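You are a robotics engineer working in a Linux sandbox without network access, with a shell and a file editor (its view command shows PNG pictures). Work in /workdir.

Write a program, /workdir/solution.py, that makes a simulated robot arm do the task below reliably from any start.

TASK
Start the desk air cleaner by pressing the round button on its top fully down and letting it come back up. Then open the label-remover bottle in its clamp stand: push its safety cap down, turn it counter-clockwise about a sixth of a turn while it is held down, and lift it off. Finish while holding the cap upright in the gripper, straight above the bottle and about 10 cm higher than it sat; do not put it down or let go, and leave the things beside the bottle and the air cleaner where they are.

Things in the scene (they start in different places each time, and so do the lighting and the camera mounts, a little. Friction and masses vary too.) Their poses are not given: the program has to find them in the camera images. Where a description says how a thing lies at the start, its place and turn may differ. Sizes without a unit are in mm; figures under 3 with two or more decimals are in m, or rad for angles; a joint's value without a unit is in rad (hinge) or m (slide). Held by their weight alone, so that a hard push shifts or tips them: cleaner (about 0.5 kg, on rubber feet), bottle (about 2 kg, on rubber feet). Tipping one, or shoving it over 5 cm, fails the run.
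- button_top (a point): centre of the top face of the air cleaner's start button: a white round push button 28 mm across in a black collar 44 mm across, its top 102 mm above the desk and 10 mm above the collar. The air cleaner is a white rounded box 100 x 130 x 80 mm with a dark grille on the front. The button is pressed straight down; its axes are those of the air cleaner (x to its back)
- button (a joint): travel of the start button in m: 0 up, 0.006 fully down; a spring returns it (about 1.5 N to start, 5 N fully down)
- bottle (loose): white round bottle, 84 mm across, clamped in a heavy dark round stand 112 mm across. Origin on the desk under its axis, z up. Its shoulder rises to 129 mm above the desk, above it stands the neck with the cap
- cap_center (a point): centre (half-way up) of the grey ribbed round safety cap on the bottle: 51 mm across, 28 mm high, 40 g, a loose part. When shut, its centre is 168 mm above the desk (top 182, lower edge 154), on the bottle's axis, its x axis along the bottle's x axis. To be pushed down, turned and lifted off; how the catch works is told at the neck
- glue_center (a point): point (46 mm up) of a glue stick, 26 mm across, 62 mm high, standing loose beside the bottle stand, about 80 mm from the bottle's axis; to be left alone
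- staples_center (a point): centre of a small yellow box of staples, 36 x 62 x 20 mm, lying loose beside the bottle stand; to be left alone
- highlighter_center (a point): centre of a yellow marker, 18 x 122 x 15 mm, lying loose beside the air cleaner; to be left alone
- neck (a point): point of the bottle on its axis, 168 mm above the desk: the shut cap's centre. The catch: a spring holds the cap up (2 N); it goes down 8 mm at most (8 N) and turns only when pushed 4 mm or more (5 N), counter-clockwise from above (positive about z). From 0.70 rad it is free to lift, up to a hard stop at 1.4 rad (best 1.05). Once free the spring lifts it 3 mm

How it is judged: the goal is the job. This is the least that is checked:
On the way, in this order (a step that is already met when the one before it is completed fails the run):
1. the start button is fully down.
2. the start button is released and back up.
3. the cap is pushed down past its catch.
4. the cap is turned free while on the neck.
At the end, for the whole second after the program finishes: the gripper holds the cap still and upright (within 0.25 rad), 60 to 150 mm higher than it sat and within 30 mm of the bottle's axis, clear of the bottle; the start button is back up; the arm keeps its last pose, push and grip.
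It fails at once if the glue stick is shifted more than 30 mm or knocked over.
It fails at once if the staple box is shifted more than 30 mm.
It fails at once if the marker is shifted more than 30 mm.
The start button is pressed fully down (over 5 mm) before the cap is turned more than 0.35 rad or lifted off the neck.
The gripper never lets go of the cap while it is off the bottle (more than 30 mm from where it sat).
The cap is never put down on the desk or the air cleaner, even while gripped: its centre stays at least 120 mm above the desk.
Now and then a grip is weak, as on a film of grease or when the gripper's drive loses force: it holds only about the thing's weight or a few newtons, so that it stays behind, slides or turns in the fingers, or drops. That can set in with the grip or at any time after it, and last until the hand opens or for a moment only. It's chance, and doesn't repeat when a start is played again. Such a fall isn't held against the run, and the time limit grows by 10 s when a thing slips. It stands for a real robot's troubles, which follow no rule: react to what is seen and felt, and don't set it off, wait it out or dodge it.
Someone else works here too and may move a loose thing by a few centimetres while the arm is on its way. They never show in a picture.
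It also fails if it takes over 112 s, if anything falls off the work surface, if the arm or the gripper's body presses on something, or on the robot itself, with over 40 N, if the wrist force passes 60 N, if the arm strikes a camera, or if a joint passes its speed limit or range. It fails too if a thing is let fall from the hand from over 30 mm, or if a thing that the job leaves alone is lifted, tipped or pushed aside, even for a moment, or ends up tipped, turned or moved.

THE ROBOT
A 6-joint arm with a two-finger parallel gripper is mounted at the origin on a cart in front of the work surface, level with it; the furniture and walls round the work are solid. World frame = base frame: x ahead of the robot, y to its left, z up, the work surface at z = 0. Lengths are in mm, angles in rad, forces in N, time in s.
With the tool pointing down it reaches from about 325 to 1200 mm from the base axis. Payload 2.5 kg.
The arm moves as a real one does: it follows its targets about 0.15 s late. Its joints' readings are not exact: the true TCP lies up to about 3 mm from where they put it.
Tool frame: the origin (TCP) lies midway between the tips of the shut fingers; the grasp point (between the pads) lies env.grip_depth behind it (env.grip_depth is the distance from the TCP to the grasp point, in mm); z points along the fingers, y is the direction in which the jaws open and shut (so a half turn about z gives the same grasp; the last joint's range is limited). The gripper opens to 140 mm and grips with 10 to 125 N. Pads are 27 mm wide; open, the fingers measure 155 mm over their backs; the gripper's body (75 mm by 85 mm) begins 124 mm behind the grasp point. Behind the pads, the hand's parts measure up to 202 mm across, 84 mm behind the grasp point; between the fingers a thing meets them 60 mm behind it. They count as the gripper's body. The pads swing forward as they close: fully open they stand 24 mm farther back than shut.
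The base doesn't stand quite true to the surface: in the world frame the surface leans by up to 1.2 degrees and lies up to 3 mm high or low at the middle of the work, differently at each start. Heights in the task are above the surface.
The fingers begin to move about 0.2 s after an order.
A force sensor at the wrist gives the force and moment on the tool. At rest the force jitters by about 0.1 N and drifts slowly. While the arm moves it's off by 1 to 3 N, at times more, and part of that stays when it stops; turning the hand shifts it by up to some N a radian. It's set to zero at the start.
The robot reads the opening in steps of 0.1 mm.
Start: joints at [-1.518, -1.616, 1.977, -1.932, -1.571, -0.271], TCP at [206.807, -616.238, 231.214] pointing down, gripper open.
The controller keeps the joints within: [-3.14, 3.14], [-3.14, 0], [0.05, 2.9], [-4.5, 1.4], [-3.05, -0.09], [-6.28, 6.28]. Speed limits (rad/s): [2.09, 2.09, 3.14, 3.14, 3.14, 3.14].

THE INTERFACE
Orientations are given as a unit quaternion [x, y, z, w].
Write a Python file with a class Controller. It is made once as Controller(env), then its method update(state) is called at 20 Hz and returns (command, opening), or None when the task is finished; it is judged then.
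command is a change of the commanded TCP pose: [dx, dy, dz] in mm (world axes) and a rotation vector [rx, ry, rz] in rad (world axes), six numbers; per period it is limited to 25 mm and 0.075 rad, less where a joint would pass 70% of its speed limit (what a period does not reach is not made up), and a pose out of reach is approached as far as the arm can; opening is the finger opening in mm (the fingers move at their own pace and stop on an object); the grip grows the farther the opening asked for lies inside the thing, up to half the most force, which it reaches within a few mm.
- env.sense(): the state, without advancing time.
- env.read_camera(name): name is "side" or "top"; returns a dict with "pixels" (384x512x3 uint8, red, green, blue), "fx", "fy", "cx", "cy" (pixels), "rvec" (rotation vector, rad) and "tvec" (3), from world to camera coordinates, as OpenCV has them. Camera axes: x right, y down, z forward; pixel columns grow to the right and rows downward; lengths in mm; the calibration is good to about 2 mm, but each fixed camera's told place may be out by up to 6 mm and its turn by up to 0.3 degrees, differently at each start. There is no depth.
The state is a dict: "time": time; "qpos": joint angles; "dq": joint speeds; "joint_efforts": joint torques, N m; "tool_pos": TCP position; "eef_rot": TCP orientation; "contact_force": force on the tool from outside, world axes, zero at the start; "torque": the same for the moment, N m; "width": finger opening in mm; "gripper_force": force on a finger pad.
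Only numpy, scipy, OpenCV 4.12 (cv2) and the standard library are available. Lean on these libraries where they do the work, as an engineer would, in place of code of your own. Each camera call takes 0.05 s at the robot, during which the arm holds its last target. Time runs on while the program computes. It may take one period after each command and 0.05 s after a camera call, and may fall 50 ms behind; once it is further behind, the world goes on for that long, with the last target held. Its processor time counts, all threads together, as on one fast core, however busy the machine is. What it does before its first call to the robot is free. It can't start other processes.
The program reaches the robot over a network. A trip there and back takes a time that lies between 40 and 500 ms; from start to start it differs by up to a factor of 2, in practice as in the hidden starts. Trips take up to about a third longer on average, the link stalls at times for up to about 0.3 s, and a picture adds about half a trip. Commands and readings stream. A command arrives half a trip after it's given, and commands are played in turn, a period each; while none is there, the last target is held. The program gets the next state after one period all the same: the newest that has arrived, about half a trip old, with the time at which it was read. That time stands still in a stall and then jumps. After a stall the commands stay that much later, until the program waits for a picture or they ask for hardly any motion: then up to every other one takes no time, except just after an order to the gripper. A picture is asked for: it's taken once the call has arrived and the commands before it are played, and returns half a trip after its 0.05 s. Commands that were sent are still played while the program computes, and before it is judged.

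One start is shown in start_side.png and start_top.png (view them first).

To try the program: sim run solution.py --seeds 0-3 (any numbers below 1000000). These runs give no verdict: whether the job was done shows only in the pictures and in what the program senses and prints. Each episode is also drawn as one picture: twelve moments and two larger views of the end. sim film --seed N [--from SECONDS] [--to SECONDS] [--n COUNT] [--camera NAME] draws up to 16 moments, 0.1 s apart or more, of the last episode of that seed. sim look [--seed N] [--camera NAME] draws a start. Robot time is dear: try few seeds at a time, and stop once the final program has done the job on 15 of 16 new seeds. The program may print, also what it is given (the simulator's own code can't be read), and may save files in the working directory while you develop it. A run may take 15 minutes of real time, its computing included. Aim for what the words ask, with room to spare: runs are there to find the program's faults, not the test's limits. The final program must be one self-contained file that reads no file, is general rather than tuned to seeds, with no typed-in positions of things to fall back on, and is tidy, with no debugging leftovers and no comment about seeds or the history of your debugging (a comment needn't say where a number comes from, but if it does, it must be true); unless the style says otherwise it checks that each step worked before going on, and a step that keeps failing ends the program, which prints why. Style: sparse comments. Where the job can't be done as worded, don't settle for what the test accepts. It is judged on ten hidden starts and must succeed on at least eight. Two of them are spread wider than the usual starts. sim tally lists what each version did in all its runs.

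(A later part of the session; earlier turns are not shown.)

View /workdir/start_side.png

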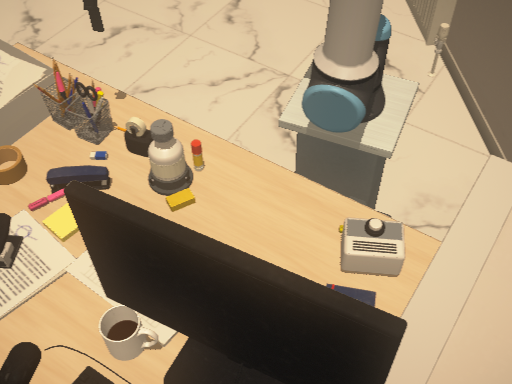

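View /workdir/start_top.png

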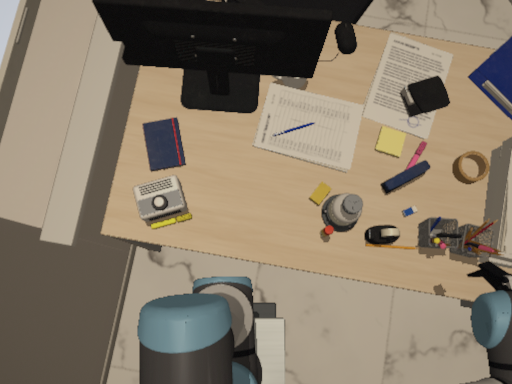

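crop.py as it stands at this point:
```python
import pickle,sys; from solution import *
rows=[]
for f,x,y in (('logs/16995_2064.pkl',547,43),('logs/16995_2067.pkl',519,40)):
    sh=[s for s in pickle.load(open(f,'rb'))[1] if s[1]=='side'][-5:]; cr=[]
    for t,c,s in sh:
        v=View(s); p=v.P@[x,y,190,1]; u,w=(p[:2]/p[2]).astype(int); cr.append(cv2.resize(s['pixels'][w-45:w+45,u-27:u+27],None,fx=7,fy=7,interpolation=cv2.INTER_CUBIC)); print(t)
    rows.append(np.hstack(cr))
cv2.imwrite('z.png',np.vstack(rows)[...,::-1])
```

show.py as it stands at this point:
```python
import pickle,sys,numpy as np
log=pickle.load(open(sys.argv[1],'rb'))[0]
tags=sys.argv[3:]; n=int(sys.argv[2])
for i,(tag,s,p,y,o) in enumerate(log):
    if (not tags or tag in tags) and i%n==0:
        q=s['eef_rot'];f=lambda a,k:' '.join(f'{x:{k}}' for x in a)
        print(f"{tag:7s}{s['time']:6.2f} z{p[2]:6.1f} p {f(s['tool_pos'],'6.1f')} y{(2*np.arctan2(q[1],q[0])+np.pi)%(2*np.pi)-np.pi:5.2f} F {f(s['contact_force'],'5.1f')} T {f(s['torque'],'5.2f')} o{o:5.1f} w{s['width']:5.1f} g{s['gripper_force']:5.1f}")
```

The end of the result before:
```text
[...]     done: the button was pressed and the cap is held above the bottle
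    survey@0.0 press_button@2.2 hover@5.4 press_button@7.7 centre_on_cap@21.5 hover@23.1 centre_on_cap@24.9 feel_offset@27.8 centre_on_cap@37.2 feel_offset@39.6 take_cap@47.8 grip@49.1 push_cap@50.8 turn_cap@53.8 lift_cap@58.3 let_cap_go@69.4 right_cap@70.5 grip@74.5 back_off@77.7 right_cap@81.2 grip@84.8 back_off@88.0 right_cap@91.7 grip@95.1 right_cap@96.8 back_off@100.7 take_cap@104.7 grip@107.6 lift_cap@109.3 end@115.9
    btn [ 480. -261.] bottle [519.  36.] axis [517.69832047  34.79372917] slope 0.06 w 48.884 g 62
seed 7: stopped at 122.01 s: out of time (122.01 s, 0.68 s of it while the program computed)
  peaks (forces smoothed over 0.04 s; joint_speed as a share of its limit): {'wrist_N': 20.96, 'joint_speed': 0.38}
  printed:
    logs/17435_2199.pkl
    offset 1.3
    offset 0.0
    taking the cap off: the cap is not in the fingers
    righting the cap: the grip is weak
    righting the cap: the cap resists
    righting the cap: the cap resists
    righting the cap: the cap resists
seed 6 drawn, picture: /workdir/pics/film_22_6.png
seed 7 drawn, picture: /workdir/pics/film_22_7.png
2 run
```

```bash
cd /workdir; sed -i "s/(('logs.*)):/(('logs\/17435_2200.pkl',519,40),('logs\/17435_2199.pkl',473,-249)):/" crop.py; python3 crop.py; python3 show.py logs/17435_2200.pkl 6 | awk '$2>74&&$2<78.5 || $2>95&&$2<103';  python3 show.py logs/17435_2199.pkl 6 | awk '$2>60' | grep -v back_off | head -120 
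```

View /workdir/z.png

```text
70.5417
81.15
91.6583
104.6667
114.9917
70.675
81.2167
93.1583
105.0917
117.2
right_cap 74.22 z 155.0 p  517.4   34.8  155.3 y 0.26 F  -4.9  -1.5  -0.9 T -0.23  0.96 -0.13 o120.0 w120.0 g  0.0
grip    74.51 z 155.0 p  517.5   34.8  155.0 y 0.26 F  -4.8  -1.4  -0.7 T -0.23  0.94 -0.14 o 59.1 w120.0 g  0.0
grip    74.78 z 155.0 p  517.5   34.8  155.0 y 0.26 F  -4.7  -1.4  -0.7 T -0.22  0.95 -0.13 o 53.4 w120.0 g  0.0
grip    75.09 z 155.0 p  517.5   34.8  155.0 y 0.26 F  -4.8  -1.3  -0.7 T -0.22  0.95 -0.13 o 47.7 w120.0 g  0.0
grip    75.38 z 155.0 p  517.5   34.8  155.0 y 0.26 F  -4.7  -1.3  -1.0 T -0.23  0.94 -0.13 o 42.0 w 91.5 g  0.0
grip    75.71 z 155.0 p  517.5   34.8  155.0 y 0.26 F  -4.8  -1.5  -0.9 T -0.27  0.94 -0.15 o 42.0 w 52.6 g  0.1
grip    76.00 z 155.0 p  517.5   34.8  155.0 y 0.26 F  -5.2  -1.2  -0.6 T -0.17  1.04 -0.09 o 42.0 w 49.5 g 37.7
grip    76.30 z 155.0 p  517.5   34.8  155.1 y 0.26 F  -4.8  -1.1  -0.7 T -0.15  0.92 -0.11 o 42.0 w 50.5 g 14.4
grip    76.56 z 155.0 p  517.5   34.8  155.1 y 0.26 F  -4.8  -1.2  -0.7 T -0.16  0.92 -0.11 o 42.0 w 50.5 g 14.4
grip    76.89 z 155.0 p  517.6   34.8  155.1 y 0.26 F  -4.8  -1.2  -0.8 T -0.15  0.93 -0.11 o 42.0 w 50.5 g 14.4
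grip    77.22 z 155.0 p  517.5   34.8  155.1 y 0.26 F  -4.8  -1.3  -0.7 T -0.16  0.92 -0.11 o 42.0 w 50.5 g 14.4
grip    77.52 z 155.0 p  517.5   34.8  155.1 y 0.26 F  -4.8  -1.2  -0.7 T -0.14  0.93 -0.10 o 42.0 w 50.5 g 14.4
back_off 77.81 z 155.0 p  517.5   34.8  155.1 y 0.26 F  -4.8  -1.2  -0.7 T -0.15  0.93 -0.11 o120.0 w 50.5 g 14.4
back_off 78.10 z 155.0 p  517.5   34.8  155.1 y 0.26 F  -4.8  -1.2  -0.7 T -0.16  0.93 -0.11 o120.0 w 50.5 g 14.4
back_off 78.42 z 155.0 p  517.5   34.8  155.1 y 0.26 F  -4.7  -1.3  -0.7 T -0.15  0.92 -0.11 o120.0 w 50.5 g 14.4
right_cap 95.01 z 155.0 p  517.5   34.7  155.1 y 0.26 F  -4.8  -1.7  -1.0 T -0.23  0.95 -0.13 o120.0 w120.0 g  0.0
grip    95.30 z 155.0 p  517.5   34.8  155.0 y 0.26 F  -4.7  -1.7  -0.9 T -0.23  0.94 -0.13 o 56.2 w120.0 g  0.0
grip    95.60 z 155.0 p  517.5   34.8  155.0 y 0.26 F  -4.8  -1.6  -0.9 T -0.23  0.94 -0.13 o 50.5 w120.0 g  0.0
grip    95.86 z 155.0 p  517.5   34.8  155.0 y 0.26 F  -4.7  -1.5  -0.8 T -0.24  0.95 -0.13 o 44.8 w120.0 g  0.0
grip    96.15 z 155.0 p  517.5   34.8  155.0 y 0.26 F  -4.8  -1.6  -0.9 T -0.23  0.95 -0.13 o 42.0 w 58.1 g  0.0
grip    96.48 z 155.0 p  517.5   34.8  155.0 y 0.26 F  -4.9  -1.7  -0.8 T -0.23  0.97 -0.13 o 42.0 w 50.7 g  6.3
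grip    96.72 z 155.0 p  517.5   34.7  155.0 y 0.26 F  -5.4  -1.8  -0.7 T -0.26  1.11 -0.13 o 42.0 w 48.6 g 62.0
right_cap 97.08 z 155.2 p  517.5   34.7  155.0 y 0.26 F  -5.4  -1.8  -0.7 T -0.27  1.12 -0.13 o 42.0 w 48.6 g 62.0
right_cap 97.41 z 155.4 p  517.5   34.7  155.0 y 0.26 F  -5.4  -1.8  -0.5 T -0.26  1.12 -0.13 o 42.0 w 48.6 g 62.0
right_cap 97.70 z 155.6 p  517.3   34.7  155.0 y 0.26 F  -5.5  -1.7  -0.6 T -0.26  1.16 -0.12 o 42.0 w 48.6 g 62.0
right_cap 97.98 z 155.9 p  517.0   34.6  155.2 y 0.26 F  -5.4  -1.7  -0.4 T -0.25  1.03 -0.12 o 42.0 w 48.6 g 62.0
right_cap 98.28 z 156.3 p  516.6   34.5  155.4 y 0.26 F  -5.7  -1.7  -0.3 T -0.21  0.89 -0.14 o 42.0 w 48.6 g 62.0
right_cap 98.58 z 156.7 p  516.4   34.4  155.7 y 0.26 F  -5.3  -2.0  -0.5 T -0.22  0.76 -0.14 o 42.0 w 48.6 g 62.0
right_cap 98.91 z 157.1 p  516.0   34.3  156.0 y 0.26 F  -5.7  -1.5   0.8 T -0.12  0.59 -0.14 o 42.0 w 48.6 g 62.1
right_cap 99.09 z 157.6 p  515.8   34.2  156.3 y 0.26 F  -5.9  -1.8   1.9 T -0.09  0.54 -0.14 o 42.0 w 48.6 g 62.2
right_cap 99.46 z 158.1 p  515.4   34.0  156.9 y 0.26 F  -6.0  -1.9   4.5 T -0.05  0.50 -0.13 o 42.0 w 48.6 g 62.4
right_cap 99.73 z 158.7 p  515.1   33.9  157.4 y 0.26 F  -6.8  -1.7   6.2 T -0.04  0.55 -0.14 o 42.0 w 48.6 g 62.5
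lift_cap 60.27 z 152.7 p  474.5 -249.9  150.9 y 0.58 F  -3.3  -0.2   1.9 T -0.18 -0.10  0.05 o 42.0 w 48.6 g 62.2
lift_cap 60.52 z 153.6 p  474.5 -249.9  151.8 y 0.58 F  -3.5   0.0   1.2 T -0.13 -0.04  0.05 o 42.0 w 48.6 g 62.2
lift_cap 60.74 z 154.0 p  474.4 -249.8  152.2 y 0.58 F  -3.5   0.1   0.9 T -0.11 -0.04  0.05 o 42.0 w 48.6 g 62.2
lift_cap 61.16 z 154.8 p  474.4 -249.8  153.0 y 0.58 F  -3.6   0.1   0.4 T -0.07  0.00  0.05 o 42.0 w 48.6 g 62.1
lift_cap 61.45 z 155.5 p  474.3 -249.7  153.7 y 0.58 F  -3.6   0.3  -0.1 T -0.03  0.04  0.05 o 42.0 w 48.6 g 62.1
lift_cap 61.77 z 156.0 p  474.3 -249.7  154.4 y 0.58 F  -3.7   0.4  -0.9 T  0.01  0.07  0.04 o 42.0 w 48.6 g 62.1
lift_cap 62.08 z 156.0 p  474.3 -249.7  155.2 y 0.58 F  -3.7   0.6  -0.7 T  0.01  0.08  0.05 o 42.0 w 48.6 g 62.1
lift_cap 62.27 z 158.4 p  474.3 -249.7  155.5 y 0.58 F  -3.7   0.5  -0.7 T  0.02  0.08  0.04 o 42.0 w 48.6 g 62.1
lift_cap 62.68 z 169.6 p  474.3 -249.7  156.0 y 0.58 F  -3.6   0.4  -0.8 T  0.02  0.09  0.05 o 42.0 w 48.6 g 62.1
lift_cap 62.93 z 186.9 p  474.3 -249.7  156.0 y 0.58 F  -3.8   0.5  -0.9 T  0.01  0.08  0.05 o 42.0 w 48.6 g 62.1
lift_cap 63.26 z 206.9 p  474.3 -249.6  161.5 y 0.58 F  -3.9   0.3  -1.0 T  0.01  0.08  0.05 o 42.0 w 48.6 g 62.1
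lift_cap 63.57 z 226.4 p  474.3 -249.7  175.3 y 0.58 F  -3.9   0.9  -1.0 T  0.03  0.08  0.06 o 42.0 w 48.6 g 62.1
lift_cap 63.87 z 242.0 p  474.3 -249.7  193.8 y 0.58 F  -3.5   0.8  -1.0 T  0.02  0.08  0.05 o 42.0 w 48.6 g 62.1
lift_cap 64.13 z 250.4 p  474.4 -249.7  211.6 y 0.58 F  -3.3   0.4  -0.2 T  0.03  0.07  0.04 o 42.0 w 48.6 g 62.0
lift_cap 64.39 z 251.0 p  474.3 -249.7  223.4 y 0.58 F  -3.6   0.5  -1.2 T  0.02  0.08  0.04 o 42.0 w 48.6 g 62.0
lift_cap 64.62 z 251.0 p  474.3 -249.7  235.8 y 0.58 F  -4.3   0.2  -0.3 T  0.03  0.08  0.06 o 42.0 w 48.6 g 62.0
lift_cap 65.05 z 251.0 p  474.3 -249.7  250.1 y 0.58 F  -3.7   0.4  -0.2 T  0.02  0.08  0.04 o 42.0 w 48.6 g 62.0
lift_cap 65.36 z 251.0 p  474.3 -249.7  250.9 y 0.58 F  -3.6   0.3  -0.5 T  0.02  0.07  0.05 o 42.0 w 48.6 g 62.0
lift_cap 66.38 z 251.0 p  474.3 -249.7  251.0 y 0.58 F  -3.7   0.3  -0.6 T  0.02  0.08  0.05 o 42.0 w 48.6 g 62.0
lift_cap 66.81 z 251.0 p  474.3 -249.7  251.0 y 0.58 F  -3.6   0.3  -0.5 T  0.02  0.08  0.05 o 42.0 w 48.6 g 62.0
lift_cap 67.12 z 251.0 p  474.1 -249.8  251.0 y 0.58 F  -3.4   0.3  -0.6 T  0.04  0.04  0.05 o 42.0 w 48.6 g 62.0
lift_cap 67.29 z 251.0 p  471.8 -251.3  251.0 y 0.58 F  -4.0   0.3  -0.6 T  0.00  0.11  0.05 o 42.0 w 48.6 g 62.0
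lift_cap 67.70 z 251.0 p  471.0 -251.9  251.0 y 0.58 F  -3.9   0.3  -0.6 T  0.01  0.08  0.06 o 55.0 w 48.6 g 62.0
lift_cap 67.88 z 251.0 p  470.9 -251.9  251.0 y 0.58 F  -3.9   0.2  -0.6 T  0.01  0.09  0.04 o 55.0 w 48.6 g 62.0
lift_cap 68.34 z 251.0 p  470.9 -251.9  251.0 y 0.58 F  -3.9   0.3  -0.6 T  0.02  0.09  0.05 o 55.0 w 48.6 g 62.0
lift_cap 68.60 z 251.0 p  471.0 -251.9  251.0 y 0.58 F  -3.9   0.4  -0.1 T  0.02  0.09  0.05 o 42.0 w 55.1 g  0.0
lift_cap 68.94 z 251.0 p  471.0 -251.9  251.0 y 0.58 F  -3.9   0.2  -0.1 T  0.02  0.08  0.05 o 42.0 w 55.1 g  0.0
lift_cap 69.24 z 251.0 p  471.0 -251.9  251.0 y 0.58 F  -3.8   0.4  -0.2 T  0.01  0.08  0.05 o 42.0 w 55.1 g  0.0
let_cap_go 69.47 z 251.0 p  471.0 -251.9  251.0 y 0.58 F  -3.9   0.4  -0.2 T  0.02  0.08  0.05 o120.0 w 42.0 g  0.0
let_cap_go 69.78 z 251.0 p  471.0 -251.9  251.0 y 0.58 F  -3.9   0.4  -0.1 T  0.01  0.09  0.05 o120.0 w 42.0 g  0.0
let_cap_go 70.12 z 251.0 p  471.0 -251.9  251.0 y 0.58 F  -3.9   0.3  -0.2 T  0.01  0.08  0.05 o120.0 w 42.0 g  0.0
let_cap_go 70.43 z 251.0 p  471.0 -251.9  251.0 y 0.58 F  -3.9   0.3   0.1 T  0.02  0.09  0.05 o120.0 w 70.7 g  0.0
right_cap 71.57 z 250.2 p  471.0 -251.9  251.0 y 0.58 F  -3.9   0.4  -0.1 T  0.02  0.09  0.05 o120.0 w120.0 g  0.0
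right_cap 71.86 z 240.0 p  471.0 -251.9  251.0 y 0.58 F  -4.0   0.4  -0.1 T  0.02  0.09  0.05 o120.0 w120.0 g  0.0
right_cap 72.15 z 221.5 p  471.0 -251.9  251.0 y 0.58 F  -3.8   0.4  -0.2 T  0.01  0.08  0.05 o120.0 w120.0 g  0.0
right_cap 72.47 z 199.2 p  471.2 -251.8  245.8 y 0.62 F  -3.8   0.2   0.0 T -0.00  0.09  0.05 o120.0 w120.0 g  0.0
right_cap 72.69 z 177.7 p  471.5 -251.5  235.8 y 0.69 F  -4.0   0.6   0.4 T -0.10  0.11  0.05 o120.0 w120.0 g  0.0
right_cap 73.04 z 161.5 p  472.1 -251.1  213.6 y 0.86 F  -4.5  -0.6  -0.7 T -0.32  0.20  0.08 o120.0 w120.0 g  0.0
right_cap 73.38 z 155.0 p  473.0 -250.7  192.5 y 1.02 F  -4.8  -0.5  -0.3 T -0.49  0.22  0.08 o120.0 w120.0 g  0.0
right_cap 73.66 z 155.0 p  473.6 -250.3  173.2 y 1.17 F  -5.4  -1.1  -0.7 T -0.67  0.26  0.09 o120.0 w120.0 g  0.0
right_cap 73.97 z 155.0 p  474.1 -249.9  158.7 y 1.28 F  -4.8  -1.6  -0.5 T -0.81  0.28  0.09 o120.0 w120.0 g  0.0
right_cap 74.22 z 155.0 p  474.2 -249.9  155.2 y 1.31 F  -4.7  -1.7  -0.4 T -0.82  0.29  0.09 o120.0 w120.0 g  0.0
grip    74.55 z 155.0 p  474.3 -249.9  155.0 y 1.31 F  -4.6  -1.7  -0.2 T -0.81  0.29  0.09 o 58.1 w120.0 g  0.0
grip    74.87 z 155.0 p  474.3 -249.9  155.0 y 1.31 F  -4.6  -1.7  -0.2 T -0.81  0.29  0.09 o 52.4 w120.0 g  0.0
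grip    75.11 z 155.0 p  474.3 -249.9  155.0 y 1.31 F  -4.5  -1.7  -0.2 T -0.82  0.28  0.09 o 46.7 w120.0 g  0.0
grip    75.44 z 155.0 p  474.3 -249.9  155.0 y 1.31 F  -4.5  -1.7  -0.5 T -0.82  0.29  0.09 o 42.0 w 78.9 g  0.0
grip    75.73 z 155.0 p  474.3 -249.9  155.0 y 1.31 F  -5.0  -1.9  -0.2 T -0.86  0.42  0.14 o 42.0 w 51.9 g  4.1
grip    76.07 z 155.0 p  474.3 -249.9  155.0 y 1.31 F  -4.5  -1.6   0.2 T -0.77  0.26  0.08 o 42.0 w 50.5 g 11.6
grip    76.27 z 155.0 p  474.3 -249.9  155.0 y 1.31 F  -4.6  -1.6   0.2 T -0.77  0.29  0.09 o 42.0 w 50.7 g  7.4
grip    76.67 z 155.0 p  474.3 -249.9  155.0 y 1.31 F  -4.5  -1.7   0.1 T -0.77  0.29  0.09 o 42.0 w 50.7 g  7.4
grip    76.97 z 155.0 p  474.3 -249.9  155.0 y 1.31 F  -4.6  -1.7   0.1 T -0.76  0.29  0.09 o 42.0 w 50.7 g  7.4
grip    77.27 z 155.0 p  474.3 -249.9  155.0 y 1.31 F  -4.5  -1.7   0.1 T -0.77  0.29  0.09 o 42.0 w 50.7 g  7.4
grip    77.53 z 155.0 p  474.3 -249.9  155.0 y 1.31 F  -4.6  -1.6   0.1 T -0.77  0.28  0.10 o 42.0 w 50.7 g  7.4
right_cap 82.45 z 187.9 p  474.3 -249.7  192.0 y 0.58 F  -3.6   0.5  -0.2 T  0.02  0.08  0.05 o120.0 w120.0 g  0.0
right_cap 82.66 z 178.2 p  474.3 -249.7  192.0 y 0.58 F  -3.6   0.5  -0.2 T  0.02  0.08  0.05 o120.0 w120.0 g  0.0
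right_cap 82.99 z 167.0 p  474.3 -249.7  191.1 y 0.60 F  -3.3   0.7   0.3 T  0.03  0.07  0.04 o120.0 w120.0 g  0.0
right_cap 83.35 z 157.9 p  474.3 -249.7  183.0 y 0.75 F  -4.4   1.1   0.3 T -0.16  0.14  0.07 o120.0 w120.0 g  0.0
right_cap 83.58 z 155.0 p  474.3 -249.7  174.7 y 0.92 F  -4.8  -0.1  -0.5 T -0.36  0.19  0.07 o120.0 w120.0 g  0.0
right_cap 83.86 z 155.0 p  474.3 -249.8  167.6 y 1.06 F  -4.8  -1.4   0.3 T -0.52  0.23  0.09 o120.0 w120.0 g  0.0
right_cap 84.21 z 155.0 p  474.2 -249.9  157.7 y 1.26 F  -4.9  -1.5  -0.5 T -0.79  0.29  0.09 o120.0 w120.0 g  0.0
right_cap 84.50 z 155.0 p  474.3 -249.9  155.1 y 1.31 F  -4.7  -1.6  -0.1 T -0.81  0.29  0.09 o120.0 w120.0 g  0.0
grip    84.83 z 155.0 p  474.3 -249.9  155.0 y 1.31 F  -4.9  -1.5  -0.2 T -0.81  0.29  0.09 o 57.2 w120.0 g  0.0
grip    85.13 z 155.0 p  474.3 -249.9  155.0 y 1.31 F  -4.8  -1.5  -0.2 T -0.81  0.29  0.09 o 51.5 w120.0 g  0.0
grip    85.42 z 155.0 p  474.3 -249.9  155.0 y 1.31 F  -4.9  -1.6  -0.0 T -0.81  0.30  0.10 o 45.8 w120.0 g  0.0
grip    85.69 z 155.0 p  474.3 -249.9  155.0 y 1.31 F  -4.9  -1.5  -0.2 T -0.81  0.30  0.10 o 42.0 w 62.2 g  0.0
grip    85.97 z 155.0 p  474.3 -249.9  155.0 y 1.31 F  -4.9  -1.6  -0.1 T -0.81  0.30  0.10 o 42.0 w 52.0 g  0.0
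grip    86.25 z 155.0 p  474.3 -249.9  155.1 y 1.31 F  -5.1  -2.0   0.0 T -0.92  0.36  0.12 o 42.0 w 48.6 g 53.0
right_cap 86.63 z 155.1 p  474.3 -249.9  155.1 y 1.31 F  -5.2  -2.0   0.2 T -0.94  0.37  0.11 o 42.0 w 48.3 g 61.9
right_cap 86.95 z 155.3 p  474.3 -249.9  155.1 y 1.31 F  -5.2  -2.1   0.2 T -0.94  0.37  0.11 o 42.0 w 48.3 g 61.9
right_cap 87.17 z 155.5 p  474.3 -249.9  155.1 y 1.31 F  -5.2  -2.1   0.2 T -0.93  0.37  0.11 o 42.0 w 48.3 g 61.9
right_cap 87.55 z 155.8 p  474.2 -250.3  155.2 y 1.31 F  -5.0  -2.4   0.0 T -0.91  0.32  0.10 o 42.0 w 48.3 g 61.9
right_cap 87.84 z 156.2 p  474.1 -250.6  155.4 y 1.31 F  -4.7  -2.6  -0.1 T -0.81  0.30  0.09 o 42.0 w 48.3 g 61.9
right_cap 88.15 z 156.5 p  474.0 -251.1  155.7 y 1.31 F  -5.1  -2.4   0.8 T -0.62  0.31  0.10 o 42.0 w 48.3 g 61.9
right_cap 88.45 z 157.0 p  473.9 -251.6  156.1 y 1.31 F  -5.6  -2.1   2.5 T -0.40  0.43  0.13 o 42.0 w 48.3 g 62.0
right_cap 88.69 z 157.4 p  473.9 -252.0  156.4 y 1.31 F  -5.7  -1.8   3.8 T -0.19  0.62  0.13 o 42.0 w 48.3 g 62.2
right_cap 89.01 z 158.0 p  473.8 -252.5  157.0 y 1.31 F  -7.3  -1.2   6.9 T  0.17  0.99  0.14 o 42.0 w 48.3 g 62.5
right_cap 89.26 z 158.5 p  473.7 -252.9  157.5 y 1.31 F  -7.8   0.0   9.5 T  0.52  1.34  0.11 o 42.0 w 48.3 g 62.7
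right_cap 89.62 z 159.2 p  473.7 -253.5  158.2 y 1.31 F  -8.8   1.6  12.8 T  0.95  1.70 -0.01 o 42.0 w 48.3 g 63.0
right_cap 94.31 z 191.5 p  474.3 -249.7  192.0 y 0.58 F  -4.0   0.6  -0.0 T  0.03  0.09  0.05 o120.0 w120.0 g  0.0
right_cap 94.62 z 185.1 p  474.3 -249.7  192.0 y 0.58 F  -4.0   0.6   0.0 T  0.03  0.08  0.05 o120.0 w120.0 g  0.0
right_cap 94.93 z 174.5 p  474.3 -249.7  192.0 y 0.58 F  -4.0   0.6   0.0 T  0.02  0.09  0.05 o120.0 w120.0 g  0.0
right_cap 95.24 z 163.5 p  474.3 -249.6  191.0 y 0.60 F  -3.8   0.7  -0.1 T  0.03  0.09  0.05 o120.0 w120.0 g  0.0
right_cap 95.55 z 156.1 p  474.3 -249.7  183.9 y 0.79 F  -3.9  -0.1   0.6 T -0.14  0.09  0.05 o120.0 w120.0 g  0.0
right_cap 95.86 z 155.0 p  474.3 -249.8  172.9 y 1.09 F  -4.6  -0.8  -0.5 T -0.43  0.09  0.08 o120.0 w120.0 g  0.0
right_cap 96.12 z 155.0 p  474.3 -249.8  163.6 y 1.34 F  -4.8  -2.2  -0.8 T -0.67  0.09  0.08 o120.0 w120.0 g  0.0
right_cap 96.37 z 155.0 p  474.3 -249.9  157.2 y 1.51 F  -4.3  -2.2  -0.8 T -0.83  0.08  0.09 o120.0 w120.0 g  0.0
right_cap 96.63 z 155.0 p  474.3 -249.9  155.1 y 1.57 F  -4.5  -2.4  -0.2 T -0.86  0.08  0.09 o120.0 w120.0 g  0.0
grip    97.06 z 155.0 p  474.3 -249.9  155.0 y 1.57 F  -4.4  -2.4  -0.3 T -0.85  0.07  0.09 o 57.2 w120.0 g  0.0
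grip    97.29 z 155.0 p  474.3 -249.9  155.0 y 1.57 F  -4.3  -2.4  -0.2 T -0.86  0.07  0.09 o 51.5 w120.0 g  0.0
grip    97.66 z 155.0 p  474.3 -249.9  155.0 y 1.57 F  -4.3  -2.4  -0.5 T -0.86  0.07  0.09 o 45.8 w115.9 g  0.0
grip    97.91 z 155.0 p  474.3 -249.9  155.0 y 1.57 F  -4.3  -2.4  -0.3 T -0.86  0.08  0.09 o 42.0 w 56.5 g  0.0
grip    98.22 z 155.0 p  474.3 -249.9  155.0 y 1.57 F  -4.7  -2.8   0.0 T -0.95  0.21  0.14 o 42.0 w 50.6 g 21.9
grip    98.50 z 155.0 p  474.3 -249.9  155.1 y 1.57 F  -4.9  -3.0   0.2 T -0.99  0.24  0.16 o 42.0 w 48.5 g 62.1
right_cap 98.86 z 155.2 p  474.3 -249.9  155.1 y 1.57 F  -4.9  -3.0   0.2 T -0.99  0.24  0.16 o 42.0 w 48.5 g 62.1
right_cap 99.12 z 155.4 p  474.3 -249.9  155.1 y 1.57 F  -4.8  -3.1   0.2 T -0.99  0.25  0.15 o 42.0 w 48.5 g 62.1
right_cap 99.45 z 155.6 p  474.3 -250.1  155.0 y 1.57 F  -4.8  -3.1   0.5 T -0.93  0.23  0.14 o 42.0 w 48.5 g 62.1
right_cap 99.75 z 155.9 p  474.3 -250.4  155.2 y 1.57 F  -5.2  -3.0   0.3 T -0.85  0.24  0.14 o 42.0 w 48.5 g 62.1
right_cap100.01 z 156.3 p  474.3 -250.7  155.4 y 1.57 F  -5.3  -2.6   0.5 T -0.62  0.34  0.15 o 42.0 w 48.5 g 62.1
right_cap100.24 z 156.7 p  474.3 -251.1  155.7 y 1.57 F  -5.1  -2.3   1.3 T -0.35  0.46  0.15 o 42.0 w 48.5 g 62.2
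right_cap100.63 z 157.1 p  474.4 -251.7  156.2 y 1.57 F  -6.7  -1.4   4.8 T  0.09  0.78  0.16 o 42.0 w 48.5 g 62.4
right_cap100.95 z 157.6 p  474.4 -252.3  156.7 y 1.57 F  -7.4  -1.2   7.6 T  0.44  1.14  0.15 o 42.0 w 48.5 g 62.7
right_cap101.09 z 158.1 p  474.5 -252.6  157.1 y 1.57 F  -7.9  -1.2   9.4 T  0.47  1.31  0.17 o 42.0 w 48.5 g 62.8
right_cap101.54 z 158.7 p  474.6 -253.3  157.9 y 1.57 F  -9.7   0.9  13.7 T  1.03  1.95  0.06 o 42.0 w 48.5 g 63.2
right_cap106.31 z 189.1 p  474.3 -249.7  192.0 y 0.58 F  -3.8   0.6  -0.4 T  0.02  0.08  0.05 o120.0 w120.0 g  0.0
right_cap106.60 z 180.1 p  474.3 -249.7  192.0 y 0.58 F  -3.7   0.5  -0.3 T  0.02  0.08  0.05 o120.0 w120.0 g  0.0
right_cap106.92 z 168.8 p  474.3 -249.7  191.6 y 0.59 F  -3.7   0.3  -0.2 T -0.01  0.08  0.05 o120.0 w120.0 g  0.0
right_cap107.21 z 159.1 p  474.3 -249.6  188.2 y 0.68 F  -3.6   0.5   0.2 T -0.04  0.08  0.05 o120.0 w120.0 g  0.0
right_cap107.53 z 155.0 p  474.3 -249.7  178.5 y 0.94 F  -3.8  -0.3   1.0 T -0.29  0.09  0.07 o120.0 w120.0 g  0.0
right_cap107.77 z 155.0 p  474.3 -249.8  169.4 y 1.18 F  -4.4  -1.6   0.4 T -0.52  0.09  0.09 o120.0 w120.0 g  0.0
right_cap108.12 z 155.0 p  474.3 -249.9  158.3 y 1.48 F  -4.6  -2.6  -0.5 T -0.80  0.08  0.10 o120.0 w120.0 g  0.0
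right_cap108.41 z 155.0 p  474.3 -249.9  155.1 y 1.57 F  -4.6  -2.7  -0.3 T -0.87  0.07  0.09 o120.0 w120.0 g  0.0
grip   108.72 z 155.0 p  474.3 -249.9  155.0 y 1.57 F  -4.7  -2.5  -0.5 T -0.87  0.08  0.09 o 58.1 w120.0 g  0.0
grip   108.93 z 155.0 p  474.3 -249.9  155.0 y 1.57 F  -4.7  -2.5  -0.5 T -0.86  0.08  0.09 o 52.4 w120.0 g  0.0
grip   109.32 z 155.0 p  474.3 -249.9  155.0 y 1.57 F  -4.7  -2.4  -0.5 T -0.86  0.08  0.10 o 46.7 w120.0 g  0.0
grip   109.56 z 155.0 p  474.3 -249.9  155.0 y 1.57 F  -4.7  -2.5  -0.7 T -0.87  0.08  0.10 o 42.0 w 78.9 g  0.0
grip   109.85 z 155.0 p  474.3 -249.9  155.0 y 1.57 F  -4.3  -2.4  -0.6 T -0.85 -0.07  0.04 o 42.0 w 51.8 g  0.5
grip   110.21 z 155.0 p  474.3 -249.9  155.1 y 1.57 F  -4.9  -2.9  -0.2 T -0.98  0.17  0.13 o 42.0 w 48.5 g 62.0
right_cap110.53 z 155.2 p  474.3 -249.9  155.1 y 1.57 F  -4.9  -2.9  -0.2 T -0.98  0.17  0.13 o 42.0 w 48.5 g 62.0
right_cap110.81 z 155.4 p  474.3 -249.9  155.1 y 1.57 F  -4.9  -2.9  -0.2 T -0.98  0.17  0.13 o 42.0 w 48.5 g 62.0
right_cap111.11 z 155.6 p  474.3 -250.0  155.1 y 1.57 F  -5.0  -3.2   0.1 T -1.02  0.16  0.12 o 42.0 w 48.5 g 62.0
```

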